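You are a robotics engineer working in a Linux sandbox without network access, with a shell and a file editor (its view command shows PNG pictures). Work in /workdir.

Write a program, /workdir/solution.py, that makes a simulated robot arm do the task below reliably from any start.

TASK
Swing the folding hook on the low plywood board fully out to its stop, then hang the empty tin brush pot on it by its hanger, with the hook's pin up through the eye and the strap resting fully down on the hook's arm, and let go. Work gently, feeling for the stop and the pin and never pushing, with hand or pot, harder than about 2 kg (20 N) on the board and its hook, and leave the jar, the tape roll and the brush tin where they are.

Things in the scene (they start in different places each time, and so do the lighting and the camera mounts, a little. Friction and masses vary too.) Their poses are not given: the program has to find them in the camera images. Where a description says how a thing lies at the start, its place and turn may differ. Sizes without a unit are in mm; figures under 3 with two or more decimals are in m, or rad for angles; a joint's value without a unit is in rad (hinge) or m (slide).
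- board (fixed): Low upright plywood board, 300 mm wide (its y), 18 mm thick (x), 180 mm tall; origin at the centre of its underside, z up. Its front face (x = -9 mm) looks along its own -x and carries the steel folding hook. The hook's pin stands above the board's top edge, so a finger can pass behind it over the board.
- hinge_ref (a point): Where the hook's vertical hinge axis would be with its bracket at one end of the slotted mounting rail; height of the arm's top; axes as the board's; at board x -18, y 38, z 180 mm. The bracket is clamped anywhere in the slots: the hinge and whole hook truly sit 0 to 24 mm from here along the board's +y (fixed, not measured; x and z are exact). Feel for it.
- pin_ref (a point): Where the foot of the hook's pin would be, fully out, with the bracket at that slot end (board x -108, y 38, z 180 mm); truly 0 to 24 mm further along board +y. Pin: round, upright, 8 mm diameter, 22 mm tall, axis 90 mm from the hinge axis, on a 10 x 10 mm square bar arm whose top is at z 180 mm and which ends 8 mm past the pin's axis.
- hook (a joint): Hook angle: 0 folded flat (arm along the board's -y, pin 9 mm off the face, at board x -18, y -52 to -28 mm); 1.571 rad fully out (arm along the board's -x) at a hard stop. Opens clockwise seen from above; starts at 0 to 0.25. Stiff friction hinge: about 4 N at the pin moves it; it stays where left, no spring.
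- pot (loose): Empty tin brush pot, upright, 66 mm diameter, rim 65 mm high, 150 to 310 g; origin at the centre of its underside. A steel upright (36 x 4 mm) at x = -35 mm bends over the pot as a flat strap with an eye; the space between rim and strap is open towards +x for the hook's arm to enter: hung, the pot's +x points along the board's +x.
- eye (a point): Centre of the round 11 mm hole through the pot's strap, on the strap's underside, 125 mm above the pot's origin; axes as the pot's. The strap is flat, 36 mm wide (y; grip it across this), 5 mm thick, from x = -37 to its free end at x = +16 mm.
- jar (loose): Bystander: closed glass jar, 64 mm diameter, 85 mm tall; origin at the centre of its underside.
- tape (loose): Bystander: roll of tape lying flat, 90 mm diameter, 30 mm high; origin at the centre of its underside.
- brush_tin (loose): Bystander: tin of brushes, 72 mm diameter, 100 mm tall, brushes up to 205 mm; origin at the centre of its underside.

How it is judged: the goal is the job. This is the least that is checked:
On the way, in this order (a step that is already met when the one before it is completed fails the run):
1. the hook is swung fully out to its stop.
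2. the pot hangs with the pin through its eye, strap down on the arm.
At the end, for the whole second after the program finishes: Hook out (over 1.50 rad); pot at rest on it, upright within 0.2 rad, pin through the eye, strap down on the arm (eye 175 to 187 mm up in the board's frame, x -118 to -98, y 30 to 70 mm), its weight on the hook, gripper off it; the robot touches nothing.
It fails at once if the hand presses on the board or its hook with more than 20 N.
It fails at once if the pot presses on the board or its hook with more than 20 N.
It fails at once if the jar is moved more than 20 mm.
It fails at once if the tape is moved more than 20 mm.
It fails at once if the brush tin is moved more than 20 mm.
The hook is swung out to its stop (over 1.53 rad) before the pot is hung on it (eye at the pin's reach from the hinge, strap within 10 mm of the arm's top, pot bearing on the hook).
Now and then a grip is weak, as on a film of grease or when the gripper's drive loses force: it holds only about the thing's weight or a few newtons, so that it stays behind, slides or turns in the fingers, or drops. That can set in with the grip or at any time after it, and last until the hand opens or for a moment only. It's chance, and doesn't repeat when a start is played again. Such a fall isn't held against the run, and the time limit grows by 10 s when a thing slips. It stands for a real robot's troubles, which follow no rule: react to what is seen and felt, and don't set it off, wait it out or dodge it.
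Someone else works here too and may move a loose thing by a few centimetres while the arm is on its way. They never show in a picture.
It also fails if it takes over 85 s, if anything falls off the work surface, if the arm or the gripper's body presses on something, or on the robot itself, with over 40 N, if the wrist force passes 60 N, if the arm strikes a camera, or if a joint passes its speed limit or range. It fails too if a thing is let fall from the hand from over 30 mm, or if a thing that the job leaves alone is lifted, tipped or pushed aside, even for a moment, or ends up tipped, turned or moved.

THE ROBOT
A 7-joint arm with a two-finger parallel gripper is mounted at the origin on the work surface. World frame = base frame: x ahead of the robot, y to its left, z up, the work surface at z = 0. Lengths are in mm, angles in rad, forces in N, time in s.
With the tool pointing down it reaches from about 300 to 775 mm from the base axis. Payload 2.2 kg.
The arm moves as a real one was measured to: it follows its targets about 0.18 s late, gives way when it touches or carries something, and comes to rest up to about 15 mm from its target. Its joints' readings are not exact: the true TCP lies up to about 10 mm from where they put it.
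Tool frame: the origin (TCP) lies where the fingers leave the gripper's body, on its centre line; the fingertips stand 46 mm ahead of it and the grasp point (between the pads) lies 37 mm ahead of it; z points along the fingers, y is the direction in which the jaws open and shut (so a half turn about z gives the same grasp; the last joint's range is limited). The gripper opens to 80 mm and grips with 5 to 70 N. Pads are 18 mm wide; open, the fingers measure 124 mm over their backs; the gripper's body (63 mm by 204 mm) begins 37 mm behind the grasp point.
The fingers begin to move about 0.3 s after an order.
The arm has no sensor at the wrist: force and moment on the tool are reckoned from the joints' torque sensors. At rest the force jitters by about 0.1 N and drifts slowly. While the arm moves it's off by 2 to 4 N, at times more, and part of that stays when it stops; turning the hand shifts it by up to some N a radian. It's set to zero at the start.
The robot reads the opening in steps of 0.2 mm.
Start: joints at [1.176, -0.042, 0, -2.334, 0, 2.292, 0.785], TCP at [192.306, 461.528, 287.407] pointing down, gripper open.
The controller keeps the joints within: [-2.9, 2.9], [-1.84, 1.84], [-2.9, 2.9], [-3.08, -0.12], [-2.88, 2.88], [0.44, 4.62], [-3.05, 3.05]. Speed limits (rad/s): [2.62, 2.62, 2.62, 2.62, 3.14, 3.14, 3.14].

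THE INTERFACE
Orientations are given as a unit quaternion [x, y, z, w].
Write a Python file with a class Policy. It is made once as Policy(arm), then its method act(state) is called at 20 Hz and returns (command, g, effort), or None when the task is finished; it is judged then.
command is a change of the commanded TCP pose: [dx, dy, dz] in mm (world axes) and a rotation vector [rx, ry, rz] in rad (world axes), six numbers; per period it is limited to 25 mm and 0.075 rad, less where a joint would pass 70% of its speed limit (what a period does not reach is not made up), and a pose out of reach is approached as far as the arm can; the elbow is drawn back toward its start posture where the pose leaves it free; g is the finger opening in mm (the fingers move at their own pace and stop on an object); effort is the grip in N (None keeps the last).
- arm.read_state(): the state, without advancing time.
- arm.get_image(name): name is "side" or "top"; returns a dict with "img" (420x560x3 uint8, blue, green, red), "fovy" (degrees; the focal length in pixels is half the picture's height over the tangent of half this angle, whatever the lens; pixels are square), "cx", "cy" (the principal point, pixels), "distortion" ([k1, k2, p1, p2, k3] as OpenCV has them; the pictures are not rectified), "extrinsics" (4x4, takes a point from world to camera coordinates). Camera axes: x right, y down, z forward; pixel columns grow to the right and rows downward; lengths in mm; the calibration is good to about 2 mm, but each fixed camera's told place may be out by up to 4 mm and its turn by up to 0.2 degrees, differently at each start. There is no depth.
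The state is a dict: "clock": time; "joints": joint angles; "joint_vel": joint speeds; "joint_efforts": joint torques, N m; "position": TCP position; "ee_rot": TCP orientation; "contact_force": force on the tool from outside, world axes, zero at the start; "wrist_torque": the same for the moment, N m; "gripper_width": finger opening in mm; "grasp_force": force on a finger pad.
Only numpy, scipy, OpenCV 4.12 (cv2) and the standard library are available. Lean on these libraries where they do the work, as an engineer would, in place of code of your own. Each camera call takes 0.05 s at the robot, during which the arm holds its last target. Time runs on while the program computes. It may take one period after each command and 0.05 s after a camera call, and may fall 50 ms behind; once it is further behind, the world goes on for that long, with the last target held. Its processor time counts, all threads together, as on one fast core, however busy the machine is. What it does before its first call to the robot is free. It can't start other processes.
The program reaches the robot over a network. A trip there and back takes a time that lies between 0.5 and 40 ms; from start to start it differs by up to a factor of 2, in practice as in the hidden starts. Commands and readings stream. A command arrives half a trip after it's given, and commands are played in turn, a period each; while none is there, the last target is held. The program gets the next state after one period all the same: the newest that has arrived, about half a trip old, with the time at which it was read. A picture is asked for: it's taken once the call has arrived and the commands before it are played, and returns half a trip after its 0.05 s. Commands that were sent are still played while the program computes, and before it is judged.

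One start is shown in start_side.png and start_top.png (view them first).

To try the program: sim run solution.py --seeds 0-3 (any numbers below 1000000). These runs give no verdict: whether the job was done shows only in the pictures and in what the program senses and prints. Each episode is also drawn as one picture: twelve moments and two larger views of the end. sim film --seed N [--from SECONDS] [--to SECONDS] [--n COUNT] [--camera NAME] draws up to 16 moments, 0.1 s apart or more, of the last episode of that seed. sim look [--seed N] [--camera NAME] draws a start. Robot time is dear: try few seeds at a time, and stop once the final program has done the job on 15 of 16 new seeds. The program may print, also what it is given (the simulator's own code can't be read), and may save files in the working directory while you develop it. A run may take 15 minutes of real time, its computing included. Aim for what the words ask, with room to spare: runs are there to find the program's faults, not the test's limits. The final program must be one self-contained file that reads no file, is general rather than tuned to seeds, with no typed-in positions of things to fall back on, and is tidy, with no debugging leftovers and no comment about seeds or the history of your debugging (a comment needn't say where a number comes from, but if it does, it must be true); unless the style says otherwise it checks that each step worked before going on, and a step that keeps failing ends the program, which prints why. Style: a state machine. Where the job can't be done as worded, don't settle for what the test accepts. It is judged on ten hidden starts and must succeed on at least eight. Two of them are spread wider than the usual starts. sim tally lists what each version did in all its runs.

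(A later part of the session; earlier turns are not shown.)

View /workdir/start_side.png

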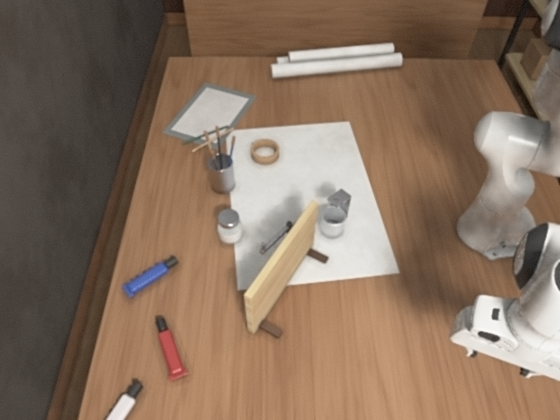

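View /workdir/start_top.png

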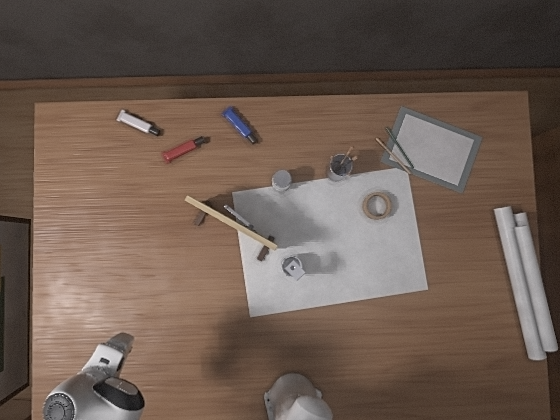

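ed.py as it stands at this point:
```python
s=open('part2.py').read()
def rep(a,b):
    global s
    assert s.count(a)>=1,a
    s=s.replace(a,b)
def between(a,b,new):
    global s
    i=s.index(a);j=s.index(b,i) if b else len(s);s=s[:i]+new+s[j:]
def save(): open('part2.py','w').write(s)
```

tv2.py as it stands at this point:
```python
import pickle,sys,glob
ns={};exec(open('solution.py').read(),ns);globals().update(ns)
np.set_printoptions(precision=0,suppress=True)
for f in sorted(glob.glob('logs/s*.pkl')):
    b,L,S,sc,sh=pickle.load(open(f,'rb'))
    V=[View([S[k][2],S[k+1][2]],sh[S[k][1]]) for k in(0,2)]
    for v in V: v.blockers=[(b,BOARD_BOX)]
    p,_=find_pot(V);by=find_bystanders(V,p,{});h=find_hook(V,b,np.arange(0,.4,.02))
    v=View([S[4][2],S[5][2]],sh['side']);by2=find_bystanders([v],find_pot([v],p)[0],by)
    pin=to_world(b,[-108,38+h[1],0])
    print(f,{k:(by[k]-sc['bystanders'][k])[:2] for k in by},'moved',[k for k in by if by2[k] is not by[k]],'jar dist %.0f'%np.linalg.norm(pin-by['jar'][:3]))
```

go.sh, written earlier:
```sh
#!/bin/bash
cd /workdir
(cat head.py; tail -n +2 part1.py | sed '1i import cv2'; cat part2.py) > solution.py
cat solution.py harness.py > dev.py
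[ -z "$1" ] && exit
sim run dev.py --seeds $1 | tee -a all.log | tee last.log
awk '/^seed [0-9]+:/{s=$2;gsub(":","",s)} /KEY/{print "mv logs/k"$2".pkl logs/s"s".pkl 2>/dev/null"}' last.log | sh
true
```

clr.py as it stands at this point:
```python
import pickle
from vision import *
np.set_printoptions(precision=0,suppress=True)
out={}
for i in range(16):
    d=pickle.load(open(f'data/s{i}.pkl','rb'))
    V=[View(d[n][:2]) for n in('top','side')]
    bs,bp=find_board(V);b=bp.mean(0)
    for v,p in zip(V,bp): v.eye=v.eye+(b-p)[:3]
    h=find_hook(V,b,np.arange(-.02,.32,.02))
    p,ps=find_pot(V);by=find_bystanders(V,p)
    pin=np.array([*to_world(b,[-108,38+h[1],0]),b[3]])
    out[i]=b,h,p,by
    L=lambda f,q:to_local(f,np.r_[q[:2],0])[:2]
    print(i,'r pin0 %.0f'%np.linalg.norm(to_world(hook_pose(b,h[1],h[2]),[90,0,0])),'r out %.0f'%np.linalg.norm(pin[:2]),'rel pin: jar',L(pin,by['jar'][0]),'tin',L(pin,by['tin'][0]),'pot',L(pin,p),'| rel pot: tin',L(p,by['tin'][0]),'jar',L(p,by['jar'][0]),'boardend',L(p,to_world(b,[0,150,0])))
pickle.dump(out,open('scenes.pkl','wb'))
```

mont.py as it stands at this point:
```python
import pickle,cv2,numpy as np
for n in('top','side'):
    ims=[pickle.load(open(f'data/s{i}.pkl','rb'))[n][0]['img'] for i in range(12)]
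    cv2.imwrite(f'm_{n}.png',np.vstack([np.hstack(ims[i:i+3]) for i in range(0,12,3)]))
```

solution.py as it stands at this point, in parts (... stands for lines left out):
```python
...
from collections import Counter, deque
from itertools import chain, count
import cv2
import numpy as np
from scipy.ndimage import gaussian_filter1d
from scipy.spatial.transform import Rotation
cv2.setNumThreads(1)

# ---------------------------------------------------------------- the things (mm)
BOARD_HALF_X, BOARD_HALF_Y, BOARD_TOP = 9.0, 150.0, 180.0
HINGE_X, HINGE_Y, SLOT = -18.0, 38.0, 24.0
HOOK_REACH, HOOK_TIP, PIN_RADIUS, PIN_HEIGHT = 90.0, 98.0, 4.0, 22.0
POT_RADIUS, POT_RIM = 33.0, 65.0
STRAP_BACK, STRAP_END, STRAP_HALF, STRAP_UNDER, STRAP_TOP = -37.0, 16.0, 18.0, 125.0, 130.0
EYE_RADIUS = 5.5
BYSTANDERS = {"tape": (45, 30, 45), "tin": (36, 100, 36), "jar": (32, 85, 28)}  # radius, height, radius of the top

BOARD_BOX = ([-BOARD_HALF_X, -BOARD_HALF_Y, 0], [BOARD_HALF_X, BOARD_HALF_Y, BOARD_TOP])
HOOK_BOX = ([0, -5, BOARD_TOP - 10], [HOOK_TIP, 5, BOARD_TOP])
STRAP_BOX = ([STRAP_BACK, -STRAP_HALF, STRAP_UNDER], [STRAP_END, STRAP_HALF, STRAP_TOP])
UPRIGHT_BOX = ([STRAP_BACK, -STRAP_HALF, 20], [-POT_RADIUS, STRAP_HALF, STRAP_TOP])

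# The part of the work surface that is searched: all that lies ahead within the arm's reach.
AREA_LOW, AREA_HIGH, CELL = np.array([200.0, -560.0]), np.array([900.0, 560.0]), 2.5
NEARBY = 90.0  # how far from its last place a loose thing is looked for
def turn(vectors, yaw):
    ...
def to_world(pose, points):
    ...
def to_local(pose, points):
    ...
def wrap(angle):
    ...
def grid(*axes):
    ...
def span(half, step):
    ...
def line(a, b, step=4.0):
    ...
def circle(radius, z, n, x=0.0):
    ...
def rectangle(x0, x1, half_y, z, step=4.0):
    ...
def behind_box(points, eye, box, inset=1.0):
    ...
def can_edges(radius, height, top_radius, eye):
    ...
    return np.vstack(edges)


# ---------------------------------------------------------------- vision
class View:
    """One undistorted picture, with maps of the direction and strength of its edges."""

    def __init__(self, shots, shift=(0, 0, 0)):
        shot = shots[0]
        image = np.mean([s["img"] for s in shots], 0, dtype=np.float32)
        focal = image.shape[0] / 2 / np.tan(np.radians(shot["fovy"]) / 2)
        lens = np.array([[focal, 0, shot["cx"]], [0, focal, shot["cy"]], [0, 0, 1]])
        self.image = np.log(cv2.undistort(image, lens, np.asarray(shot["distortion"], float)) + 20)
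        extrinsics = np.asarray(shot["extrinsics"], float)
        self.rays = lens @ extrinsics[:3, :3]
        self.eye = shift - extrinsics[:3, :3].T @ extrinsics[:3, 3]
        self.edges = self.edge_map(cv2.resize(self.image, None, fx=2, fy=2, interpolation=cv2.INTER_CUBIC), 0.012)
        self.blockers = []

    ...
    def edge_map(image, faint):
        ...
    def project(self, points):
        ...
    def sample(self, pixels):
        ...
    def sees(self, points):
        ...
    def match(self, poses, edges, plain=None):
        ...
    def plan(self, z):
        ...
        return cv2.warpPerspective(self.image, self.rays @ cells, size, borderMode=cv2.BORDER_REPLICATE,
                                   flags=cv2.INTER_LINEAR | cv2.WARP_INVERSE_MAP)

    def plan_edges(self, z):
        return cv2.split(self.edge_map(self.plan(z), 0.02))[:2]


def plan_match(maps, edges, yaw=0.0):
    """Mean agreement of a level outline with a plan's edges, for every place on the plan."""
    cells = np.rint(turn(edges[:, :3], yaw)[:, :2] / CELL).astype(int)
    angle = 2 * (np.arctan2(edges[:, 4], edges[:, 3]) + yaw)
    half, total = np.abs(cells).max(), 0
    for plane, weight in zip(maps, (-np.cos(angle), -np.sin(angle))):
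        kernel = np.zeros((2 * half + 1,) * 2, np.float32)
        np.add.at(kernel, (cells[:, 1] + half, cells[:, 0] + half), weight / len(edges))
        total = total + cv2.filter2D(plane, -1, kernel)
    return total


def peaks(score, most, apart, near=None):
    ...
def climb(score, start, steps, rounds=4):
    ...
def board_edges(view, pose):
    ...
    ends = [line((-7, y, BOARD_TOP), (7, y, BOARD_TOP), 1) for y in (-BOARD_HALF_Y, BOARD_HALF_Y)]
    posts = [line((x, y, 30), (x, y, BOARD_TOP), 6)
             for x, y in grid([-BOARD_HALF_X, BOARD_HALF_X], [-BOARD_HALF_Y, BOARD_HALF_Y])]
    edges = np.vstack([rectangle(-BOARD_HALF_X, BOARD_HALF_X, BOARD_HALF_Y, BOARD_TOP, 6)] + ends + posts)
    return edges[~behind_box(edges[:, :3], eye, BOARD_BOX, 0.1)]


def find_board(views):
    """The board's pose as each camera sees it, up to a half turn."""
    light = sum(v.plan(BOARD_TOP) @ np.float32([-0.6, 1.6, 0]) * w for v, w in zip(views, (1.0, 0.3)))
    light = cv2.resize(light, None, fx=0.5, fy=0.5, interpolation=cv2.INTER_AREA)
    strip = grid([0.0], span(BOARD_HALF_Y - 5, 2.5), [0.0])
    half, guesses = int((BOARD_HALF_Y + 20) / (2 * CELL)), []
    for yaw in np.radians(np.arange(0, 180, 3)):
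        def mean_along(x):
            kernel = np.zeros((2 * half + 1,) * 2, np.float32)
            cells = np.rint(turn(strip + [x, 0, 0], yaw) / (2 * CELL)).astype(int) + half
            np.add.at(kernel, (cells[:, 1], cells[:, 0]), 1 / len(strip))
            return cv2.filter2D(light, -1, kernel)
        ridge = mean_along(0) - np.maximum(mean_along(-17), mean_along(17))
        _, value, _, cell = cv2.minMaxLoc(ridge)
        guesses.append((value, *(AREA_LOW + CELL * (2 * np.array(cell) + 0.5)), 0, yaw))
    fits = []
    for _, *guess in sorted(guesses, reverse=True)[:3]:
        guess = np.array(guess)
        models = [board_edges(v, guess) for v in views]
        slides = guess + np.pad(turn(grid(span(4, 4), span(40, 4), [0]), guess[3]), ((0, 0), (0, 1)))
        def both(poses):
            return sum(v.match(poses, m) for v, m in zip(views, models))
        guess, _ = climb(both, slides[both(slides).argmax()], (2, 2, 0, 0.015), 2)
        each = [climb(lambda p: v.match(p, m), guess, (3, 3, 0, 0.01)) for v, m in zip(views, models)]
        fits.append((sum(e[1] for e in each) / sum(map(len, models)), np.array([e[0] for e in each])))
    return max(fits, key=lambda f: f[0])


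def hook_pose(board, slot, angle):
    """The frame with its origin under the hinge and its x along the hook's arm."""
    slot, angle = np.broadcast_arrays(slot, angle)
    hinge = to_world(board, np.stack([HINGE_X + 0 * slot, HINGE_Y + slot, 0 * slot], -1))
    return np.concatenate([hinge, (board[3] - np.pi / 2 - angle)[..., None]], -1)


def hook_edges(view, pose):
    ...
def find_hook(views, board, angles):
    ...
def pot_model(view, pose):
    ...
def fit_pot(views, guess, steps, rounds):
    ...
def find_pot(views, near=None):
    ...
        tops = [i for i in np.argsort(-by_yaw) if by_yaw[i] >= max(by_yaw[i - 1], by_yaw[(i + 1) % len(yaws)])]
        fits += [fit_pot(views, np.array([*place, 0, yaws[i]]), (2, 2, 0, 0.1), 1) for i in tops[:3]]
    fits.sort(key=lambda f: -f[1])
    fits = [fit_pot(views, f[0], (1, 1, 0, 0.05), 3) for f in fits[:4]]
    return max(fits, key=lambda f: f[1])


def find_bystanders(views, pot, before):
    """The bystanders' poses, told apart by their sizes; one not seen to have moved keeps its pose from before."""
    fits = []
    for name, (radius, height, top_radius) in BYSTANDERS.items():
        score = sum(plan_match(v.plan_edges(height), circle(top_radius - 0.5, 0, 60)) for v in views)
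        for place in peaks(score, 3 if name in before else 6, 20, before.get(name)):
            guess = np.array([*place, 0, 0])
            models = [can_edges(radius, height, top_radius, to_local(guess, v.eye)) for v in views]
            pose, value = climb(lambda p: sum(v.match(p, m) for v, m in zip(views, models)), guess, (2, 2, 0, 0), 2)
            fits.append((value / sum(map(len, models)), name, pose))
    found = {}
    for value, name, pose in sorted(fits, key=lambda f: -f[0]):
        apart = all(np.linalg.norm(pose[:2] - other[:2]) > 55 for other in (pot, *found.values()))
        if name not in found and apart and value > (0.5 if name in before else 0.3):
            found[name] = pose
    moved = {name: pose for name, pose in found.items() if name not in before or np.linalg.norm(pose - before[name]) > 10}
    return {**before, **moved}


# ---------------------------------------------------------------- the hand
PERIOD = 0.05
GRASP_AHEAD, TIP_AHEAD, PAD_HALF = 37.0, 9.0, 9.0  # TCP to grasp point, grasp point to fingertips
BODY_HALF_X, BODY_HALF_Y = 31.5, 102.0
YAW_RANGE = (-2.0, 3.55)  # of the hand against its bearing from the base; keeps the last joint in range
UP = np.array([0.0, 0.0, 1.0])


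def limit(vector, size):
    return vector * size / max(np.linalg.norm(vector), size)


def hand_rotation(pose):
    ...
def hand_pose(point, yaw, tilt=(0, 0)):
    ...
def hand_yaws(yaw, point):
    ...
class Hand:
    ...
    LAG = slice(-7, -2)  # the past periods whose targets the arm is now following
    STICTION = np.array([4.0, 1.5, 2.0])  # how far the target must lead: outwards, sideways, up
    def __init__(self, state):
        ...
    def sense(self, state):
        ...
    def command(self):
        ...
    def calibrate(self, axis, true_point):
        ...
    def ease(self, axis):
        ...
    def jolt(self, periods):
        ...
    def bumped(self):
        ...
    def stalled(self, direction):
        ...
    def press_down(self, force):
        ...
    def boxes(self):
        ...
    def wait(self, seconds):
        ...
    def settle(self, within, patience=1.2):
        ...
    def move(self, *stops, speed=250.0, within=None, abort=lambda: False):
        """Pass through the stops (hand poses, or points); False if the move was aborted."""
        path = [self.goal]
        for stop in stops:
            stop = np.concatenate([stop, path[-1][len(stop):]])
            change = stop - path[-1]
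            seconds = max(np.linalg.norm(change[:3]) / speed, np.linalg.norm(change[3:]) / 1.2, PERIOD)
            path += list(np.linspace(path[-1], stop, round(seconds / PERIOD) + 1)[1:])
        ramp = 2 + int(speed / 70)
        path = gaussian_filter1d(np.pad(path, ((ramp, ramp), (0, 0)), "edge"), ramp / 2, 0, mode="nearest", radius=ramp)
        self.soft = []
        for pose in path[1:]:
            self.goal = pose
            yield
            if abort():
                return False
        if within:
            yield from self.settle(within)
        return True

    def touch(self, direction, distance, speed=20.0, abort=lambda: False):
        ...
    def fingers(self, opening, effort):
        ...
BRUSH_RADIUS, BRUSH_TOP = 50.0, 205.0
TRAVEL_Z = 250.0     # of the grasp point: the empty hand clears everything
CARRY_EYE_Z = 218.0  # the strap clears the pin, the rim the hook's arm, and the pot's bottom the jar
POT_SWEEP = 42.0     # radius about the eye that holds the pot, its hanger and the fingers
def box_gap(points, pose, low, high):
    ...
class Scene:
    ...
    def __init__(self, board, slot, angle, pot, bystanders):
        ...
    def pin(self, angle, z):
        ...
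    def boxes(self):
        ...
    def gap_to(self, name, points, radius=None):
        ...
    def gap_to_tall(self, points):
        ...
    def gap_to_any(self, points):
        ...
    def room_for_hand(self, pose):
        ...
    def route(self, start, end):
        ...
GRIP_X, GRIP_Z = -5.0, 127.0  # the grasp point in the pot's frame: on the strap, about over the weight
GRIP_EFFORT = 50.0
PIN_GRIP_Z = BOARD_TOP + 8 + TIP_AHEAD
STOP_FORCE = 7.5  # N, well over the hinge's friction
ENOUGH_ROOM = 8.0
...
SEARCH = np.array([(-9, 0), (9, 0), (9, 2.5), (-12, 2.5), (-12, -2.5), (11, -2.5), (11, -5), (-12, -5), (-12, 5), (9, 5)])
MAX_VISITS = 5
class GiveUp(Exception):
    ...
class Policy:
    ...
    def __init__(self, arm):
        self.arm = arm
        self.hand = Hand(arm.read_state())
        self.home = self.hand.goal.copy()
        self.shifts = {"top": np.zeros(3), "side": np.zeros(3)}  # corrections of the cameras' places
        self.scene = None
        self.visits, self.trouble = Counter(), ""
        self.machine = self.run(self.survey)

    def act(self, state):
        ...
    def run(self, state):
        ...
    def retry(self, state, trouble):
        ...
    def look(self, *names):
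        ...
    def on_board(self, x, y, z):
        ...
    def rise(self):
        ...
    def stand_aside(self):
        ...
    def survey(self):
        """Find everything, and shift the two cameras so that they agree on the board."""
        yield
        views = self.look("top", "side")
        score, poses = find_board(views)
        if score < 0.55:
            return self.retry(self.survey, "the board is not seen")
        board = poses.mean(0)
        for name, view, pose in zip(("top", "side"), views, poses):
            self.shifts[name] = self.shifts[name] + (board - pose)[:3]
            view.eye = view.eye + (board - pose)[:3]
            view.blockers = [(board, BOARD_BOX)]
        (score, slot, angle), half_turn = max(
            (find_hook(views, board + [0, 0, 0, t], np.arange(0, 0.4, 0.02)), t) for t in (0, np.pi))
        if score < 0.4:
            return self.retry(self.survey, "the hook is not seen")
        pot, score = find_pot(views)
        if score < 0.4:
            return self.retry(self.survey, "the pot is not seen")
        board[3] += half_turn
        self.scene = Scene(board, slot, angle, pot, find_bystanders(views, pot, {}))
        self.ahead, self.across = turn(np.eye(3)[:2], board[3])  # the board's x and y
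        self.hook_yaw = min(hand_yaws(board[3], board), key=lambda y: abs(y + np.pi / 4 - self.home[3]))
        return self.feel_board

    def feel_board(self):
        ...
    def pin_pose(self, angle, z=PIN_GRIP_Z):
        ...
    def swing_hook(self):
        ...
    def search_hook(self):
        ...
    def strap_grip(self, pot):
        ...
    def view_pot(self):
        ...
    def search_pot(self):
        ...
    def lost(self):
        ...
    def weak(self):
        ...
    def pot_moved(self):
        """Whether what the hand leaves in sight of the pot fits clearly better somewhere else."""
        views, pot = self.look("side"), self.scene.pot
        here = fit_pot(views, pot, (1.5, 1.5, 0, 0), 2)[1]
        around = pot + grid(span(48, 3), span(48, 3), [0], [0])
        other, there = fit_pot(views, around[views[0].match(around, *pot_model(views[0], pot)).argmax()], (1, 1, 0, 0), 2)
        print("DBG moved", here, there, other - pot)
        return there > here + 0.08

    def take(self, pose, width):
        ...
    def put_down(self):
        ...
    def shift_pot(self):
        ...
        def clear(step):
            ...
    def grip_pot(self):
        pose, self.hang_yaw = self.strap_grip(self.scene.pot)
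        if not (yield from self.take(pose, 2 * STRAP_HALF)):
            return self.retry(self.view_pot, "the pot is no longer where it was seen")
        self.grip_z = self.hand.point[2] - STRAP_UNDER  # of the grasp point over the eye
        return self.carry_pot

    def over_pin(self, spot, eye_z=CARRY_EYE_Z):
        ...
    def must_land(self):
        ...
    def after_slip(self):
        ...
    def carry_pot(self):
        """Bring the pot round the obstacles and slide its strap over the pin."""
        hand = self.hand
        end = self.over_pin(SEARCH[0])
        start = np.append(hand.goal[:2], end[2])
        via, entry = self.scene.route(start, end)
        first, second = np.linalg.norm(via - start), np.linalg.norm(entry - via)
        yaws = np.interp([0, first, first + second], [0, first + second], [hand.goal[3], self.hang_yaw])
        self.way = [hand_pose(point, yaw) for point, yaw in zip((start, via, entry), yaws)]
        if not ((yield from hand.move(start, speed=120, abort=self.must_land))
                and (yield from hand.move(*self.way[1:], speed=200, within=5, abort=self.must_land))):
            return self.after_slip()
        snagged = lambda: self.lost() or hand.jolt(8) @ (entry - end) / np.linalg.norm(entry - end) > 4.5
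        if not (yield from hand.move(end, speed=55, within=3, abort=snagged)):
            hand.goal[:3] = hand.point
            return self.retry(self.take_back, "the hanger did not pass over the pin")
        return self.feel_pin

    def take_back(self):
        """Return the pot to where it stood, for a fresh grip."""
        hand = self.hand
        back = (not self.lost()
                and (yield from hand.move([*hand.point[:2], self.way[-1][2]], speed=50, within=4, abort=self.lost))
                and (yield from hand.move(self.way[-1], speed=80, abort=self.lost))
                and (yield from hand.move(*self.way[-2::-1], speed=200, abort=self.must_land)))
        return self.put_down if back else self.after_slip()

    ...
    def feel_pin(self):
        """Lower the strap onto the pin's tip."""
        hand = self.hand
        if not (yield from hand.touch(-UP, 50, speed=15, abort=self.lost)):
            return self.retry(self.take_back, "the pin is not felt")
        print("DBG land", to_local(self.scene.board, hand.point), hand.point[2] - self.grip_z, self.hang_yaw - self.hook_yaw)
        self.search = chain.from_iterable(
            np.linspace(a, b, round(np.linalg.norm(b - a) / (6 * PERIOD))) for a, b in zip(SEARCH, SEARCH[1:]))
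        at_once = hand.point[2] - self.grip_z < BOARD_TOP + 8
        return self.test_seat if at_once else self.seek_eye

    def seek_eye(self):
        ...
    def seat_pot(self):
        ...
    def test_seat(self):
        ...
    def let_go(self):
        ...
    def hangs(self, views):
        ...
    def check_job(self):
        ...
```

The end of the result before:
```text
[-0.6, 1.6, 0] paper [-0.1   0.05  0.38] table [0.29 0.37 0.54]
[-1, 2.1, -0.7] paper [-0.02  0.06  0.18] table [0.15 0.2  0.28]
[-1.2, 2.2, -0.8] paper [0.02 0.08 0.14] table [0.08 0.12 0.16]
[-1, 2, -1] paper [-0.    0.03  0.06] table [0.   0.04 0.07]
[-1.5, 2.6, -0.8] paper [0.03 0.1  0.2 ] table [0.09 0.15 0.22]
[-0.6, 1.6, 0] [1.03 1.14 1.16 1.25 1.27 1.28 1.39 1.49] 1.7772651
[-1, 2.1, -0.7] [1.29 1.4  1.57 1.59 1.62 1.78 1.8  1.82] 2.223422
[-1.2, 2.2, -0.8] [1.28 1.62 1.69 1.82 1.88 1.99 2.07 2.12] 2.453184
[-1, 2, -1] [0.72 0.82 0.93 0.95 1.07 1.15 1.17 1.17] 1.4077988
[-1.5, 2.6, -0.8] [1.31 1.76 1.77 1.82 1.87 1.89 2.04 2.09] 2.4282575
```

```bash
cd /workdir; python3 - <<'E'
p=open('part1.py').read()
def r(a,b):
    global p
    assert a in p,a
    p=p.replace(a,b)
i=p.index("def find_board");j=p.index("def hook_pose")
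p=p[:i]+'''def board_guesses(views):
    """Poses at which a strip the size of the board's top edge is lighter and yellower than both its sides."""
    pale = sum(v.plan(BOARD_TOP) @ np.float32([-1.5, 2.6, -0.8]) * w for v, w in zip(views, (1.0, 0.3)))
    pale = cv2.resize(pale, None, fx=0.5, fy=0.5, interpolation=cv2.INTER_AREA)
    strip, found = grid([0.0], span(BOARD_HALF_Y - 5, CELL), [0.0]), []
    for yaw in np.radians(np.arange(0, 180, 3)):
        middle, *sides = (sum_over(pale, turn(strip + [x, 0, 0], yaw) / (2 * CELL), 1.0) for x in (0, -17, 17))
        _, value, _, cell = cv2.minMaxLoc(middle - np.maximum(*sides))
        found.append((value, *(AREA_LOW + CELL * (2 * np.array(cell) + 0.5)), 0, yaw))
    guesses = []
    for _, *pose in sorted(found, reverse=True):
        if all(np.linalg.norm(pose[:2] - g[:2]) > 60 for g in guesses):
            guesses.append(np.array(pose))
    return guesses[:3]


def fit_board(views, guess):
    """The score of the fit, and the board's pose as each camera sees it."""
    models = [board_edges(v, guess) for v in views]

    def both(poses):
        return sum(v.match(poses, m) for v, m in zip(views, models))
    starts = grid(span(4, 4), span(40, 4), [0], span(0.03, 0.03))
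    starts = guess + np.column_stack([turn(starts, guess[3]), starts[:, 3]])
    pose, _ = climb(both, starts[both(starts).argmax()], (2, 2, 0, 0.015), 2)
    poses, scores = zip(*(climb(lambda p: v.match(p, m), pose, (3, 3, 0, 0.01)) for v, m in zip(views, models)))
    return sum(scores) / sum(map(len, models)), np.array(poses)


def find_board(views):
    """As fit_board, for the best guess; which face is the front is left open."""
    return max((fit_board(views, guess) for guess in board_guesses(views)), key=lambda fit: fit[0])


'''+p[j:]
i=p.index("def plan_match");j=p.index("def peaks")
p=p[:i]+'''def sum_over(plane, offsets, weights):
    """For every cell of a plane, the weighted sum of the cells at these (column, row) offsets from it."""
    cells = np.rint(offsets[:, :2]).astype(int)
    half = np.abs(cells).max()
    kernel = np.zeros((2 * half + 1,) * 2, np.float32)
    np.add.at(kernel, (cells[:, 1] + half, cells[:, 0] + half), weights)
    return cv2.filter2D(plane, -1, kernel)


def plan_match(maps, edges, yaw=0.0):
    """Mean agreement of a level outline with a plan's edges, for every place on the plan."""
    cells, angle = turn(edges[:, :3], yaw) / CELL, 2 * (np.arctan2(edges[:, 4], edges[:, 3]) + yaw)
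    return -(sum_over(maps[0], cells, np.cos(angle)) + sum_over(maps[1], cells, np.sin(angle))) / len(edges)


'''+p[j:]
i=p.index("def find_bystanders")
p=p[:i]+'''def fit_can(views, shape, place):
    guess = np.array([*place[:2], 0, 0])
    models = [can_edges(*shape, to_local(guess, v.eye)) for v in views]
    total = sum(map(len, models))
    return climb(lambda p: sum(v.match(p, m) for v, m in zip(views, models)) / total, guess, (2, 2, 0, 0), 2)


def find_bystanders(views, pot, before):
    """The bystanders' poses, told apart by their sizes. One known from before stays unless it is clearly elsewhere."""
    fits = []
    for name, shape in BYSTANDERS.items():
        _, height, top_radius = shape
        tops = sum(plan_match(v.plan_edges(height), circle(top_radius - 0.5, 0, 60)) for v in views)
        least = max(0.45, fit_can(views, shape, before[name])[1] + 0.2) if name in before else 0.3
        for place in peaks(tops, 3 if name in before else 6, 20, before.get(name)):
            pose, score = fit_can(views, shape, place)
            if score > least:
                fits.append((score, name, pose))
    found = dict(before)
    for _, name, pose in sorted(fits, key=lambda fit: -fit[0]):
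        others = [pot] + [p for n, p in found.items() if n != name]
        if found.get(name) is before.get(name) and all(np.linalg.norm(pose[:2] - p[:2]) > 55 for p in others):
            found[name] = pose
    return found
'''
r("def __init__(self, shots, shift=(0, 0, 0)):","def __init__(self, shots, shift=0.0):")
open('part1.py','w').write(p)
import re
from ed import *
import ed
rep("        self.soft = []\n        for pose in path[1:]:","        path[:, :2] *= np.maximum(1, NEAREST / np.linalg.norm(path[:, :2], axis=1, keepdims=True))\n        self.soft = []\n        for pose in path[1:]:")
rep("UP = np.array","NEAREST = 305.0  # moves keep this far from the base's axis\nUP = np.array")
rep("        self.visits, self.trouble = Counter(), \"\"\n",'''        self.state, self.visits, self.trouble = "", Counter(), ""
        # Set by the states, for those that follow:
        self.ahead = self.across = None          # the board's x and y
        self.hook_yaw = self.hang_yaw = None     # of the hand, at the hook's stop and when hanging the pot
        self.felt_shift = None                   # along the board, from the pin as seen to the pin as felt
        self.grip_width = self.grip_turn = None  # of the part gripped; the pot's yaw less the hand's
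        self.grip_z = None                       # of the grasp point over the eye
        self.way = None                          # hand poses from the pot's place to the hook
        self.search = self.tip_z = None          # spots still to try; the hand's height with the strap on the pin's tip
''')
rep("  # the board's x and y\n        self.hook_yaw = min","\n        self.hook_yaw = min")
rep("STRAP_UNDER  # of the grasp point over the eye","STRAP_UNDER")
rep("        self.search = chain","        self.tip_z = hand.point[2]\n        self.search = chain")
rep("        self.tip_z = hand.point[2]\n        self.search = chain","        self.search = chain")
rep("        other, there = fit_pot(views, around[views[0].match(around, *pot_model(views[0], pot)).argmax()], (1, 1, 0, 0), 2)\n","        best = around[views[0].match(around, *pot_model(views[0], pot)).argmax()]\n        there = fit_pot(views, best, (1, 1, 0, 0), 2)[1]\n")
rep("speed=200, within=5","speed=170, within=5");rep("speed=200, abort","speed=170, abort")
ed.s=re.sub(r' *print\("DBG.*\n','',ed.s)
save()
E
./go.sh; python3 tv2.py; cat > tv3.py <<'E'
import pickle,time
ns={};exec(open('solution.py').read(),ns);globals().update(ns)
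np.set_printoptions(precision=3,suppress=True)
S0=pickle.load(open('scenes.pkl','rb'))
for i in range(16):
    d=pickle.load(open(f'data/s{i}.pkl','rb'));s,p=find_board([View(d[n][:2]) for n in('top','side')]);print(round(s,2),p.mean(0)-S0[i][0],end=';')
E
python3 tv3.py; sed -n '/^PERIOD/,$p' solution.py; awk 'length>120' solution.py | wc -l; python3 -m pyflakes solution.py
```

```text
logs/s0.pkl {'jar': array([2., 0.]), 'tape': array([0., 0.]), 'tin': array([-0.,  0.])} moved [] jar dist 123
logs/s12.pkl {'tape': array([-3.,  2.]), 'tin': array([-0., -1.]), 'jar': array([-2., -4.])} moved [] jar dist 227
logs/s14.pkl {'tape': array([2., 6.]), 'jar': array([ 3., -7.]), 'tin': array([-1.,  2.])} moved [] jar dist 222
logs/s16.pkl {'tape': array([-2.,  0.]), 'jar': array([-2., -4.]), 'tin': array([ 1., -1.])} moved [] jar dist 51
logs/s17.pkl {'tin': array([0., 0.]), 'tape': array([-2., 10.]), 'jar': array([-4.,  2.])} moved [] jar dist 97
logs/s18.pkl {'tape': array([ -0., -20.]), 'jar': array([-0., -3.]), 'tin': array([0., 2.])} moved [] jar dist 113
logs/s19.pkl {'tape': array([0., 0.]), 'tin': array([ 0., -1.]), 'jar': array([ 0., -2.])} moved [] jar dist 177
logs/s20.pkl {'tin': array([ 0., -0.]), 'jar': array([ 2., -6.]), 'tape': array([-0.,  6.])} moved [] jar dist 78
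logs/s21.pkl {'tin': array([0., 0.]), 'tape': array([ -4., -21.]), 'jar': array([ 0., -6.])} moved [] jar dist 52
logs/s22.pkl {'tape': array([-4.,  6.]), 'jar': array([ 1., -4.]), 'tin': array([ 0., -0.])} moved [] jar dist 120
logs/s23.pkl {'tape': array([-2.,  2.]), 'jar': array([-3., -4.]), 'tin': array([ 2., -6.])} moved [] jar dist 105
logs/s24.pkl {'jar': array([-1., -4.]), 'tin': array([0., 0.]), 'tape': array([  2., -30.])} moved [] jar dist 205
logs/s25.pkl {'jar': array([-1., -0.]), 'tape': array([11.,  4.]), 'tin': array([ 1., -2.])} moved [] jar dist 137
logs/s26.pkl {'tape': array([-2.,  3.]), 'tin': array([-1.,  3.]), 'jar': array([-0., -4.])} moved [] jar dist 115
logs/s27.pkl {'tape': array([0., 0.]), 'tin': array([-0.,  4.]), 'jar': array([ 0., -6.])} moved [] jar dist 84
logs/s3.pkl {'jar': array([ 0., -4.]), 'tape': array([-2.,  4.]), 'tin': array([ 1., -4.])} moved [] jar dist 217
logs/s5.pkl {'tape': array([-49.,  16.]), 'tin': array([0., 2.]), 'jar': array([-0., -8.])} moved ['tape'] jar dist 86
0.97 [-0.129  0.044  0.     0.   ];1.03 [-0.025  0.06   0.    -0.   ];0.94 [ 0.083 -0.034  0.     0.001];1.03 [-0.024  0.049  0.     0.   ];0.96 [-0.027 -0.136  0.    -0.   ];0.98 [0.081 0.265 0.    0.   ];1.05 [-0.164 -0.02   0.     0.   ];1.07 [ 0.01   0.193  0.    -0.   ];0.95 [0.    0.    0.    0.001];0.98 [0.095 0.203 0.    0.001];0.95 [ 0.016 -0.016  0.     0.   ];1.12 [0.033 0.028 0.    0.   ];1.15 [-0.078 -0.203  0.     0.   ];1.14 [-0.081 -0.11   0.     0.   ];1.13 [0. 0. 0. 0.];1.15 [ 0.184 -0.05   0.     0.   ];PERIOD = 0.05
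GRASP_AHEAD, TIP_AHEAD, PAD_HALF = 37.0, 9.0, 9.0  # TCP to grasp point, grasp point to fingertips
BODY_HALF_X, BODY_HALF_Y = 31.5, 102.0
YAW_RANGE = (-2.0, 3.55)  # of the hand against its bearing from the base; keeps the last joint in range
NEAREST = 305.0  # moves keep this far from the base's axis
UP = np.array([0.0, 0.0, 1.0])


def limit(vector, size):
    return vector * size / max(np.linalg.norm(vector), size)


def hand_rotation(pose):
    return Rotation.from_rotvec([pose[4], pose[5], 0]) * Rotation.from_euler("ZX", [pose[3], np.pi])


def hand_pose(point, yaw, tilt=(0, 0)):
    return np.array([*point[:3], yaw, *tilt[:2]], float)


def hand_yaws(yaw, point):
    """The yaws, half turns apart, that give this jaw direction within the wrist's range."""
    yaws = wrap(yaw) + np.pi * np.arange(-2, 3)
    wrist = yaws - np.arctan2(point[1], point[0])
    return yaws[(wrist > YAW_RANGE[0]) & (wrist < YAW_RANGE[1])]


class Hand:
    """Servo and moves of the grasp point. A hand pose is (x, y, z, yaw, tilt about x, tilt about y).

    The arm lags, sags and sticks, so a trim is learnt from the gap between where it was sent and
    where it is. Along the soft axes the trim is frozen and the arm yields like a spring.
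    The moves are generators that yield once per period.
    """
    LAG = slice(-7, -2)  # the past periods whose targets the arm is now following
    STICTION = np.array([4.0, 1.5, 2.0])  # how far the target must lead: outwards, sideways, up

    def __init__(self, state):
        self.offset = np.zeros(3)  # the arm's reading less the cameras' coordinates
        self.points, self.forces = (deque(maxlen=24) for _ in range(2))
        self.sense(state)
        self.sent = np.array(state["position"], float), self.rotation
        heading = self.rotation.apply([1, 0, 0])
        self.goal = hand_pose(self.point, np.arctan2(heading[1], heading[0]))
        self.trim, self.slack, self.soft = np.zeros(3), np.zeros(3), []
        self.past = np.tile([self.point, self.trim], (7, 1, 1))  # goals and trims
        self.opening, self.effort = 80.0, 20.0
        self.free_force = self.force  # the reading shortly before the last touch

    def sense(self, state):
        self.clock, self.width = state["clock"], state["gripper_width"]
        self.rotation = Rotation.from_quat(state["ee_rot"])
        self.point = state["position"] + self.rotation.apply([0, 0, GRASP_AHEAD]) - self.offset
        self.force = np.array(state["contact_force"], float)  # drifts by several N: only recent changes count
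        self.load = 2 * state["grasp_force"]  # the push on the fingers, as long as they grip nothing
        self.points.append(self.point)
        self.forces.append(self.force)

    def command(self):
        goal, trim = self.past[self.LAG].mean(0)
        bearing = np.arctan2(self.point[1], self.point[0])
        firm = np.eye(3) - sum(np.outer(axis, axis) for axis in self.soft)
        error = turn(firm @ (goal - self.point), -bearing)
        stuck = np.abs(turn(self.point - self.points[max(-3, -len(self.points))], -bearing)) < 0.1
        error += 1.2 * np.sign(error) * (stuck & (np.abs(error) > 0.35))
        error /= 1 + np.linalg.norm(self.goal[:3] - self.past[0, 0]) / 25
        change = 0.3 * (turn(np.clip(error, -6, 6), bearing) + firm @ (trim - self.trim))
        jolt = self.jolt(20)
        if np.linalg.norm(jolt) < 5 or change @ jolt > 0:  # never wind up against an obstacle
            self.trim = np.clip(self.trim + change, -30, 30)
        self.slack = np.clip(self.slack + turn(firm @ (self.goal[:3] - self.past[-1, 0]), -bearing) / 2, -1, 1)
        self.past = np.concatenate([self.past[1:], [[self.goal[:3], self.trim]]])

        rotation = hand_rotation(self.goal)
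        lead = self.trim + turn(self.slack * self.STICTION, bearing)
        shift = limit(self.goal[:3] + lead + self.offset - rotation.apply([0, 0, GRASP_AHEAD]) - self.sent[0], 22)
        spin = limit((rotation * self.sent[1].inv()).as_rotvec(), 0.07)
        self.sent = self.sent[0] + shift, Rotation.from_rotvec(spin) * self.sent[1]
        return np.concatenate([shift, spin]), self.opening, self.effort

    def calibrate(self, axis, true_point):
        """Correct the offset so that, along the axis, the grasp point reads as the true point does."""
        change = axis * ((self.point - true_point) @ axis)
        self.offset = self.offset + change
        self.point = self.point - change
        self.goal[:3] -= change
        self.ease(axis)
        self.past[:, 0] -= change
        self.past[:, 0] += np.outer((self.point - self.past[:, 0]) @ axis, axis)
        self.points = deque((p - change for p in self.points), self.points.maxlen)

    def ease(self, axis):
        """Stop pressing along the axis: aim at where the hand is."""
        self.goal[:3] += axis * ((self.point - self.goal[:3]) @ axis)

    def jolt(self, periods):
        """The change of the force over the last periods."""
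        return self.force - self.forces[max(-periods - 1, -len(self.forces))]

    def bumped(self):
        """Whether the empty hand has met something."""
        return self.load > 2 or self.jolt(10)[2] > 7

    def stalled(self, direction):
        return (self.point - self.points[-5]) @ direction < 1.0

    def press_down(self, force):
        """One period of pressing down with this force, over what was read before the last touch."""
        self.goal[2] += np.clip(0.2 * (self.force[2] - self.free_force[2] - force), -0.9, 0.9)

    def boxes(self):
        """The space that the fingers, the gripper's body and the wrist take up, as (pose, box)."""
        pose, finger = np.append(self.point, self.goal[3]), self.width / 2
        return [(pose, ([-PAD_HALF, y0, -TIP_AHEAD], [PAD_HALF, y1, GRASP_AHEAD]))
                for y0, y1 in ((finger, finger + 18), (-finger - 18, -finger))] + [
            (pose, ([-BODY_HALF_X, -BODY_HALF_Y, GRASP_AHEAD], [BODY_HALF_X, BODY_HALF_Y, 105])),
            (pose, ([-45, -45, 105], [45, 45, 280]))]

    def wait(self, seconds):
        for _ in range(round(seconds / PERIOD)):
            yield

    def settle(self, within, patience=1.2):
        for _ in range(round(patience / PERIOD)):
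            if max(np.linalg.norm(self.points[i] - self.goal[:3]) for i in (-1, -2)) < within:
                break
            yield

    def move(self, *stops, speed=250.0, within=None, abort=lambda: False):
        """Pass through the stops (hand poses, or points); False if the move was aborted."""
        path = [self.goal]
        for stop in stops:
            stop = np.concatenate([stop, path[-1][len(stop):]])
            change = stop - path[-1]
            seconds = max(np.linalg.norm(change[:3]) / speed, np.linalg.norm(change[3:]) / 1.2, PERIOD)
            path += list(np.linspace(path[-1], stop, round(seconds / PERIOD) + 1)[1:])
        ramp = 2 + int(speed / 70)
        path = gaussian_filter1d(np.pad(path, ((ramp, ramp), (0, 0)), "edge"), ramp / 2, 0, mode="nearest", radius=ramp)
        path[:, :2] *= np.maximum(1, NEAREST / np.linalg.norm(path[:, :2], axis=1, keepdims=True))
        self.soft = []
        for pose in path[1:]:
            self.goal = pose
            yield
            if abort():
                return False
        if within:
            yield from self.settle(within)
        return True

    def touch(self, direction, distance, speed=20.0, abort=lambda: False):
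        """Advance until something is felt; False if nothing is met within the distance."""
        self.soft, empty, felt = [direction], self.load < 0.5, False
        for tick in range(round((distance + 12) / (speed * PERIOD))):
            self.goal[:3] += direction * speed * PERIOD
            yield
            jolt = self.jolt(min(tick + 1, 13))
            self.free_force, resistance = self.force - jolt, -jolt @ direction
            stalled = tick > 4 and self.stalled(direction)
            felt = resistance > 7 or stalled and resistance > 3.2 or empty and self.load > (1.5 if stalled else 4)
            if felt or abort():
                break
        return felt

    def fingers(self, opening, effort):
        """Set the fingers and wait until they stand still."""
        self.opening, self.effort = opening, effort
        yield from self.wait(0.45)
        for _ in range(30):
            width = self.width
            yield from self.wait(0.1)
            if abs(self.width - width) < 0.5:
                break


# ---------------------------------------------------------------- keeping clear
BRUSH_RADIUS, BRUSH_TOP = 50.0, 205.0
TRAVEL_Z = 250.0     # of the grasp point: the empty hand clears everything
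CARRY_EYE_Z = 218.0  # the strap clears the pin, the rim the hook's arm, and the pot's bottom the jar
POT_SWEEP = 42.0     # radius about the eye that holds the pot, its hanger and the fingers


def box_gap(points, pose, low, high):
    local = to_local(pose, points)[..., :2]
    return np.linalg.norm(local - np.clip(local, low[:2], high[:2]), axis=-1)


class Scene:
    """Where things are, and how much room they leave."""

    def __init__(self, board, slot, angle, pot, bystanders):
        self.board, self.slot, self.angle, self.pot, self.bystanders = board, slot, angle, pot, bystanders

    def pin(self, angle, z):
        return to_world(hook_pose(self.board, self.slot, angle), [HOOK_REACH, 0, z])

    def boxes(self):
        return [(self.board, BOARD_BOX), (hook_pose(self.board, self.slot, self.angle), HOOK_BOX)]

    def gap_to(self, name, points, radius=None):
        if name not in self.bystanders:
            return np.full(points.shape[:-1], np.inf)
        return np.linalg.norm(points[..., :2] - self.bystanders[name][:2], axis=-1) - (radius or BYSTANDERS[name][0])

    def gap_to_tall(self, points):
        """Level distance to the board, the open hook and the brushes."""
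        hook = hook_pose(self.board, self.slot, np.pi / 2)
        return np.min([box_gap(points, self.board, *BOARD_BOX), box_gap(points, hook, *HOOK_BOX),
                       self.gap_to("tin", points, BRUSH_RADIUS)], 0)

    def gap_to_any(self, points):
        feet = box_gap(points, self.board, [-30, -BOARD_HALF_Y], [70, BOARD_HALF_Y])
        return np.min([self.gap_to_tall(points), feet, self.gap_to("jar", points), self.gap_to("tape", points)], 0)

    def room_for_hand(self, pose):
        """Level distance from the gripper's body, at this hand pose, to the tall things."""
        outline = rectangle(-BODY_HALF_X, BODY_HALF_X, BODY_HALF_Y, -GRASP_AHEAD, 10)[:, :3]
        points = pose[:3] + hand_rotation(pose).apply(np.vstack([outline, outline - 30 * UP, [[0, -55, 0], [0, 55, 0]]]))
        return self.gap_to_tall(points).min()

    def route(self, start, end):
        """Two stops on the way from start to end (over the pin); from the second the pot slides over the arm."""
        bearings = self.board[3] + np.radians(np.arange(90, 271, 22.5))
        entries = end + turn([POT_SWEEP + 30, 0, 0], bearings)
        vias = (start + end) / 2 + grid(span(240, 30), span(240, 30), [0])
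        via, entry = np.broadcast_arrays(vias[:, None], entries)
        way = np.concatenate([np.linspace(start + 0 * via, via, 10)[1:], np.linspace(via, entry, 14)])
        slide = np.linspace(entry, end + 0 * via, 4)
        tall = np.minimum(self.gap_to_tall(way).min(0), self.gap_to("tin", slide, BRUSH_RADIUS).min(0)) - POT_SWEEP
        jar = self.gap_to("jar", np.concatenate([way, slide])).min(0) - POT_RADIUS
        cost = (np.linalg.norm(via - start, axis=-1) + np.linalg.norm(entry - via, axis=-1)
                + 30 * np.maximum(25 - tall, 0) + 8 * np.clip(15 - jar, 0, 25)
                + 120 * np.abs(wrap(bearings - self.board[3] - np.pi))
                + 10 * np.maximum(np.linalg.norm(way[..., :2], axis=-1).max(0) - 750, 0))
        best = np.unravel_index(cost.argmin(), cost.shape)
        return via[best], entry[best]


# ---------------------------------------------------------------- the job
GRIP_X, GRIP_Z = -5.0, 127.0  # the grasp point in the pot's frame: on the strap, about over the weight
GRIP_EFFORT = 50.0
PIN_GRIP_Z = BOARD_TOP + 8 + TIP_AHEAD
STOP_FORCE = 7.5  # N, well over the hinge's friction
ENOUGH_ROOM = 8.0
# Where the pin's tip is led over the strap, as (along the strap, across it) from the expected eye.
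SEARCH = np.array([(-9, 0), (9, 0), (9, 2.5), (-12, 2.5), (-12, -2.5), (11, -2.5), (11, -5), (-12, -5), (-12, 5), (9, 5)])
MAX_VISITS = 5


class GiveUp(Exception):
    """The job cannot go on; the message says why."""
< truncated lines 268-410 >
...d.bumped)):
            return self.retry(self.search_hook, "the fingers came down on the hook")
        yield from hand.fingers(2 * PIN_RADIUS + 3, 15.0)
        track = []  # the load, and the pin's place along the board
        for tick in count():
            angle += min(8 + 4 * tick, 45, max(16, 150 * (1.6 - angle))) * PERIOD / HOOK_REACH
            on_arc = min(angle, np.pi / 2)
            way = turn([0, -1, 0], hook_pose(scene.board, scene.slot, on_arc)[3])
            hand.goal = self.pin_pose(on_arc)
            hand.goal[:3] += way * HOOK_REACH * (angle - on_arc)
            hand.soft = [self.ahead, self.across] if angle > 1.42 else []
            yield
            track.append((hand.load, to_local(scene.board, hand.point)[1] - hand.width / 2 + PIN_RADIUS))
            stopped = hand.load > STOP_FORCE and hand.stalled(way)
            if stopped or angle > np.pi / 2 + 0.4 or hand.load > 12 or np.linalg.norm(hand.jolt(20)) > 12:
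                break
        # The stop yields a little, so the pin is taken to be where the load last was that of the hinge's friction.
        felt_slot = next((y for load, y in reversed(track) if load < STOP_FORCE - 2.3), np.inf) - HINGE_Y
        hand.ease(way)
        hand.opening = 44.0
        yield from hand.wait(0.55)
        if not (stopped and abs(felt_slot - scene.slot) < 9):
            return self.retry(self.search_hook, "the hook did not come to its stop")
        scene.angle, self.felt_shift = np.pi / 2, felt_slot - scene.slot
        yield from self.rise()
        return self.view_pot

    def search_hook(self):
        """Get out of the cameras' way and see where the hook was left."""
        yield from self.stand_aside()
        score, slot, angle = find_hook(self.look("top", "side"), self.scene.board, np.linspace(0, np.pi / 2, 80))
        if score < 0.35:
            return self.retry(self.search_hook, "the hook is not seen")
        self.scene.slot, self.scene.angle = slot, angle
        return self.swing_hook

    # ---- fetching the pot
    def strap_grip(self, pot):
        """The grip across the strap that needs least turning of the wrist, and the hand's yaw when hanging."""
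        point, board = to_world(pot, [GRIP_X, 0, GRIP_Z]), self.scene.board
        pairs = [(grip, hang) for grip in hand_yaws(pot[3], point) for hang in hand_yaws(board[3], board)
                 if abs(wrap(grip - pot[3] - hang + board[3])) < 1]
        grip, hang = min(pairs, key=lambda p: abs(p[0] - self.hand.goal[3]) + abs(p[1] - p[0]))
        return hand_pose(point, grip), hang

    def view_pot(self):
        """Hover over the pot and look again, as it or a bystander may have been moved."""
        hand, scene = self.hand, self.scene
        hand.opening = 80.0
        hover = self.strap_grip(scene.pot)[0]
        hover[2] = TRAVEL_Z
        yield from hand.move(hover, speed=300, within=8)
        views = self.look("side")
        score, _, angle = find_hook(views, scene.board, np.linspace(0.8, np.pi / 2, 25))
        if score > 0.55 and angle < 1.47:
            return self.retry(self.search_hook, "the hook is no longer at its stop")
        pot, score = find_pot(views, scene.pot)
        if score < (0.3 if abs(wrap(pot[3] - scene.pot[3])) < 0.3 else 0.45):
            return self.retry(self.search_pot, "the pot is not seen under the hand")
        scene.pot, scene.bystanders = pot, find_bystanders(views, pot, scene.bystanders)
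        for name in scene.bystanders:
            if BYSTANDERS[name][1] > BOARD_TOP - STRAP_UNDER and scene.gap_to(name, scene.pin(np.pi / 2, 0)) < POT_RADIUS - 3:
                raise GiveUp(f"the {name} stands where the pot has to hang, and must not be moved")
        return self.grip_pot if scene.room_for_hand(self.strap_grip(pot)[0]) > ENOUGH_ROOM else self.shift_pot

    def search_pot(self):
        """Get out of the cameras' way and look for the pot everywhere."""
        self.hand.opening = 80.0
        yield from self.stand_aside()
        views = self.look("top", "side")
        if self.hangs(views):
            return None
        pot, score = find_pot(views)
        if score < 0.45:
            return self.retry(self.search_pot, "no standing pot is seen")
        self.scene.pot = pot
        return self.view_pot

    def lost(self):
        return abs(self.hand.width - self.grip_width) > 4

    def weak(self):
        return self.hand.load / 2 < 0.6 * GRIP_EFFORT

    def pot_moved(self):
        """Whether what the hand leaves in sight of the pot fits clearly better somewhere else."""
        views, pot = self.look("side"), self.scene.pot
        here = fit_pot(views, pot, (1.5, 1.5, 0, 0), 2)[1]
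        around = pot + grid(span(48, 3), span(48, 3), [0], [0])
        best = around[views[0].match(around, *pot_model(views[0], pot)).argmax()]
        there = fit_pot(views, best, (1, 1, 0, 0), 2)[1]
        return there > here + 0.08

    def take(self, pose, width):
        """Come down on the hanger and close; False, with the hand open and up again, if it is not caught."""
        hand = self.hand
        self.grip_width, self.grip_turn = width, self.scene.pot[3] - pose[3]
        yield from hand.move([*pose[:2], TRAVEL_Z, *pose[3:]], speed=150)
        if ((yield from hand.move(pose[:3] + 30 * UP, speed=130, within=4, abort=hand.bumped)) and not self.pot_moved()
                and (yield from hand.move(pose, speed=45, within=2, abort=hand.bumped)) and not self.pot_moved()):
            hand.soft = list(np.eye(3))
            yield from hand.fingers(0.0, GRIP_EFFORT)
            if not self.lost():
                return True
            yield from hand.fingers(80.0, GRIP_EFFORT)
        yield from self.rise()
        return False

    def put_down(self):
        """Lower the pot until the work surface is felt, and leave it there."""
        hand = self.hand
        hand.goal[2] = min(hand.goal[2], hand.point[2] + 10)
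        low = [*hand.goal[:2], min(hand.goal[2], GRIP_Z + 12)]
        if not self.lost() and (yield from hand.move(low, speed=100, within=4, abort=self.lost)):
            yield from hand.touch(-UP, 16, abort=lambda: self.lost() or hand.point[2] < GRIP_Z - 8)
            hand.ease(UP)
        self.scene.pot = np.array([*hand.point[:2], 0, hand.goal[3] + self.grip_turn])
        yield from hand.fingers(80.0, GRIP_EFFORT)
        yield from self.rise()
        return self.view_pot

    def shift_pot(self):
        """The hand does not fit beside the board or the brushes: take the pot another way and move it clear."""
        hand, scene = self.hand, self.scene
        point, grips = to_world(scene.pot, [(STRAP_BACK + STRAP_END) / 2, 0, GRIP_Z]), []
        for quarter, width in ((0, 2 * STRAP_HALF), (np.pi / 2, STRAP_END - STRAP_BACK)):
            yaw = min(hand_yaws(scene.pot[3] + quarter, point), key=lambda y: abs(y - hand.goal[3]))
            grips += [(hand_pose(point, yaw, turn([0, tilt, 0], yaw)), width) for tilt in span(0.6, 0.3)]
        pose, width = max(grips, key=lambda g: min(scene.room_for_hand(g[0]), 20) - 10 * np.linalg.norm(g[0][4:]))
        room, gap = scene.room_for_hand(pose), scene.gap_to_any(scene.pot[:3])
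        if room <= 0:
            raise GiveUp("there is no room for the hand at the pot")
        proper = self.strap_grip(scene.pot)[0]

        def clear(step):
            way = np.linspace(0 * step, step, 7)[1:]
            return (scene.room_for_hand(proper + np.pad(step, (0, 3))) > ENOUGH_ROOM + 14
                    and 340 < np.linalg.norm((point + step)[:2]) < 750
                    and scene.gap_to_any(scene.pot[:3] + way).min() > min(gap, POT_SWEEP + 10)
                    and all(scene.room_for_hand(pose + np.pad(w, (0, 3))) > min(room, 15) for w in way))
        step = next(filter(clear, sorted(grid(span(135, 15), span(135, 15), [0]), key=np.linalg.norm)), None)
        if step is None:
            raise GiveUp("there is no free place to move the pot to")
        if not (yield from self.take(pose, width)):
            return self.retry(self.view_pot, "the pot is no longer where it was seen")
        lifted = pose[:3] + 14 * UP
        if not (yield from hand.move(lifted, lifted + step, speed=80, abort=self.lost)):
            return self.retry(self.put_down, "the pot slipped out of the fingers")
        return self.put_down

    def grip_pot(self):
        pose, self.hang_yaw = self.strap_grip(self.scene.pot)
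        if not (yield from self.take(pose, 2 * STRAP_HALF)):
            return self.retry(self.view_pot, "the pot is no longer where it was seen")
        self.grip_z = self.hand.point[2] - STRAP_UNDER
        return self.carry_pot

    def over_pin(self, spot, eye_z=CARRY_EYE_Z):
        """The grasp point that puts this spot of the strap over the pin."""
        pin = self.scene.pin(np.pi / 2, eye_z + self.grip_z)
        return pin + self.ahead * (GRIP_X - spot[0]) + self.across * (self.felt_shift - spot[1])

    def must_land(self):
        """Whether the pot is lost, or the grip has weakened over a free place."""
        return self.lost() or self.weak() and self.scene.gap_to_any(self.hand.goal[:3]) > POT_SWEEP + 5

    def after_slip(self):
        if not self.lost():
            return self.retry(self.put_down, "the grip has weakened")
        at_hook = np.linalg.norm((self.hand.point - self.over_pin((0, 0)))[:2]) < 100
        return self.retry(self.search_pot if at_hook else self.put_down, "the pot slipped out of the fingers")

    def carry_pot(self):
        """Bring the pot round the obstacles and slide its strap over the pin."""
        hand = self.hand
        end = self.over_pin(SEARCH[0])
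        start = np.append(hand.goal[:2], end[2])
        via, entry = self.scene.route(start, end)
        first, second = np.linalg.norm(via - start), np.linalg.norm(entry - via)
        yaws = np.interp([0, first, first + second], [0, first + second], [hand.goal[3], self.hang_yaw])
        self.way = [hand_pose(point, yaw) for point, yaw in zip((start, via, entry), yaws)]
        if not ((yield from hand.move(start, speed=120, abort=self.must_land))
                and (yield from hand.move(*self.way[1:], speed=170, within=5, abort=self.must_land))):
            return self.after_slip()
        snagged = lambda: self.lost() or hand.jolt(8) @ (entry - end) / np.linalg.norm(entry - end) > 4.5
        if not (yield from hand.move(end, speed=55, within=3, abort=snagged)):
            hand.goal[:3] = hand.point
            return self.retry(self.take_back, "the hanger did not pass over the pin")
        return self.feel_pin

    def take_back(self):
        """Return the pot to where it stood, for a fresh grip."""
        hand = self.hand
        back = (not self.lost()
                and (yield from hand.move([*hand.point[:2], self.way[-1][2]], speed=50, within=4, abort=self.lost))
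                and (yield from hand.move(self.way[-1], speed=80, abort=self.lost))
                and (yield from hand.move(*self.way[-2::-1], speed=170, abort=self.must_land)))
        return self.put_down if back else self.after_slip()

    # ---- hanging it
    def feel_pin(self):
        """Lower the strap onto the pin's tip."""
        hand = self.hand
        if not (yield from hand.touch(-UP, 50, speed=15, abort=self.lost)):
            return self.retry(self.take_back, "the pin is not felt")
        self.search = chain.from_iterable(
            np.linspace(a, b, round(np.linalg.norm(b - a) / (6 * PERIOD))) for a, b in zip(SEARCH, SEARCH[1:]))
        at_once = hand.point[2] - self.grip_z < BOARD_TOP + 8
        return self.test_seat if at_once else self.seek_eye

    def seek_eye(self):
        """Slide the strap lightly over the pin's tip until it sinks."""
        hand = self.hand
        hand.soft, self.tip_z = [UP], hand.point[2]
        for spot in self.search:
            hand.goal[:2] = self.over_pin(spot)[:2]
            for _ in range(4):  # go slowly while the hand is off the line
                hand.press_down(2.5 if self.weak() else 4.0)
                yield
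                if self.lost():
                    return self.after_slip()
                behind = hand.goal[:3] - hand.point
                if hand.point[2] < self.tip_z - 2.5 or np.linalg.norm(behind[:2]) > 7:
                    return self.seat_pot
                if abs(behind @ self.across) < 0.9:
                    break
        return self.retry(self.take_back, "the eye is not found")

    def seat_pot(self):
        """Let the pin guide the strap down until it rests."""
        hand = self.hand
        hand.soft = list(np.eye(3))
        hand.ease(self.ahead)
        hand.ease(self.across)
        for tick in range(70):
            hand.press_down(4.5 if self.weak() else 6.0)
            yield
            depth = self.tip_z - hand.point[2]
            resting = hand.force[2] - hand.free_force[2] > 4 and hand.points[-9][2] - hand.point[2] < 0.8
            if self.lost() or depth > PIN_HEIGHT + 6 or tick > 10 and resting:
                break
        if depth < PIN_HEIGHT - 5:
            return self.retry(self.seek_eye, "the strap did not go down the pin")
        return self.test_seat

    def test_seat(self):
        """Tug outwards, which only a pin in the eye resists, and towards the hook's stop."""
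        hand = self.hand
        hand.soft = list(np.eye(3))
        way = 0.83 * self.across - 0.55 * self.ahead
        start, start_goal, start_force = hand.point, hand.goal[:3].copy(), hand.force
        for _ in range(45):
            hand.goal[:3] += way * 14 * PERIOD
            hand.press_down(3.0)
            yield
            caught = (start_force - hand.force) @ way > 6 and hand.stalled(way)
            if caught or (start - hand.point) @ self.ahead > 7 or self.lost():
                break
        hand.goal[:3] += way * ((start_goal - hand.goal[:3]) @ way)
        for _ in range(6):
            hand.press_down(3.0)
            yield
        if caught or self.hangs(self.look("side")):
            return self.let_go
        return self.retry(self.take_back, "the pin is not in the eye")

    def let_go(self):
        yield from self.hand.fingers(70.0, GRIP_EFFORT)
        yield from self.rise()
        return self.check_job

    def hangs(self, views):
        """Whether the pot is seen hanging from the pin of the open hook."""
        hung = np.append(self.scene.pin(np.pi / 2, BOARD_TOP - STRAP_UNDER), self.scene.board[3])
        misses = (PIN_HEIGHT * UP, -(STRAP_END + PIN_RADIUS) * self.ahead)  # on the pin's tip; short of the pin
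        score, *others = (fit_pot(views, hung + np.append(m, 0), (2, 2, 0, 0.1), 3)[1] for m in (0 * UP, *misses))
        return score > max(0.35, *others)

    def check_job(self):
        yield from self.hand.move(self.hand.goal[:3] + 190 * self.across, within=8)
        if not self.hangs(self.look("top", "side")):
            return self.retry(self.search_pot, "the pot is not seen on the hook")
        return None
5
```

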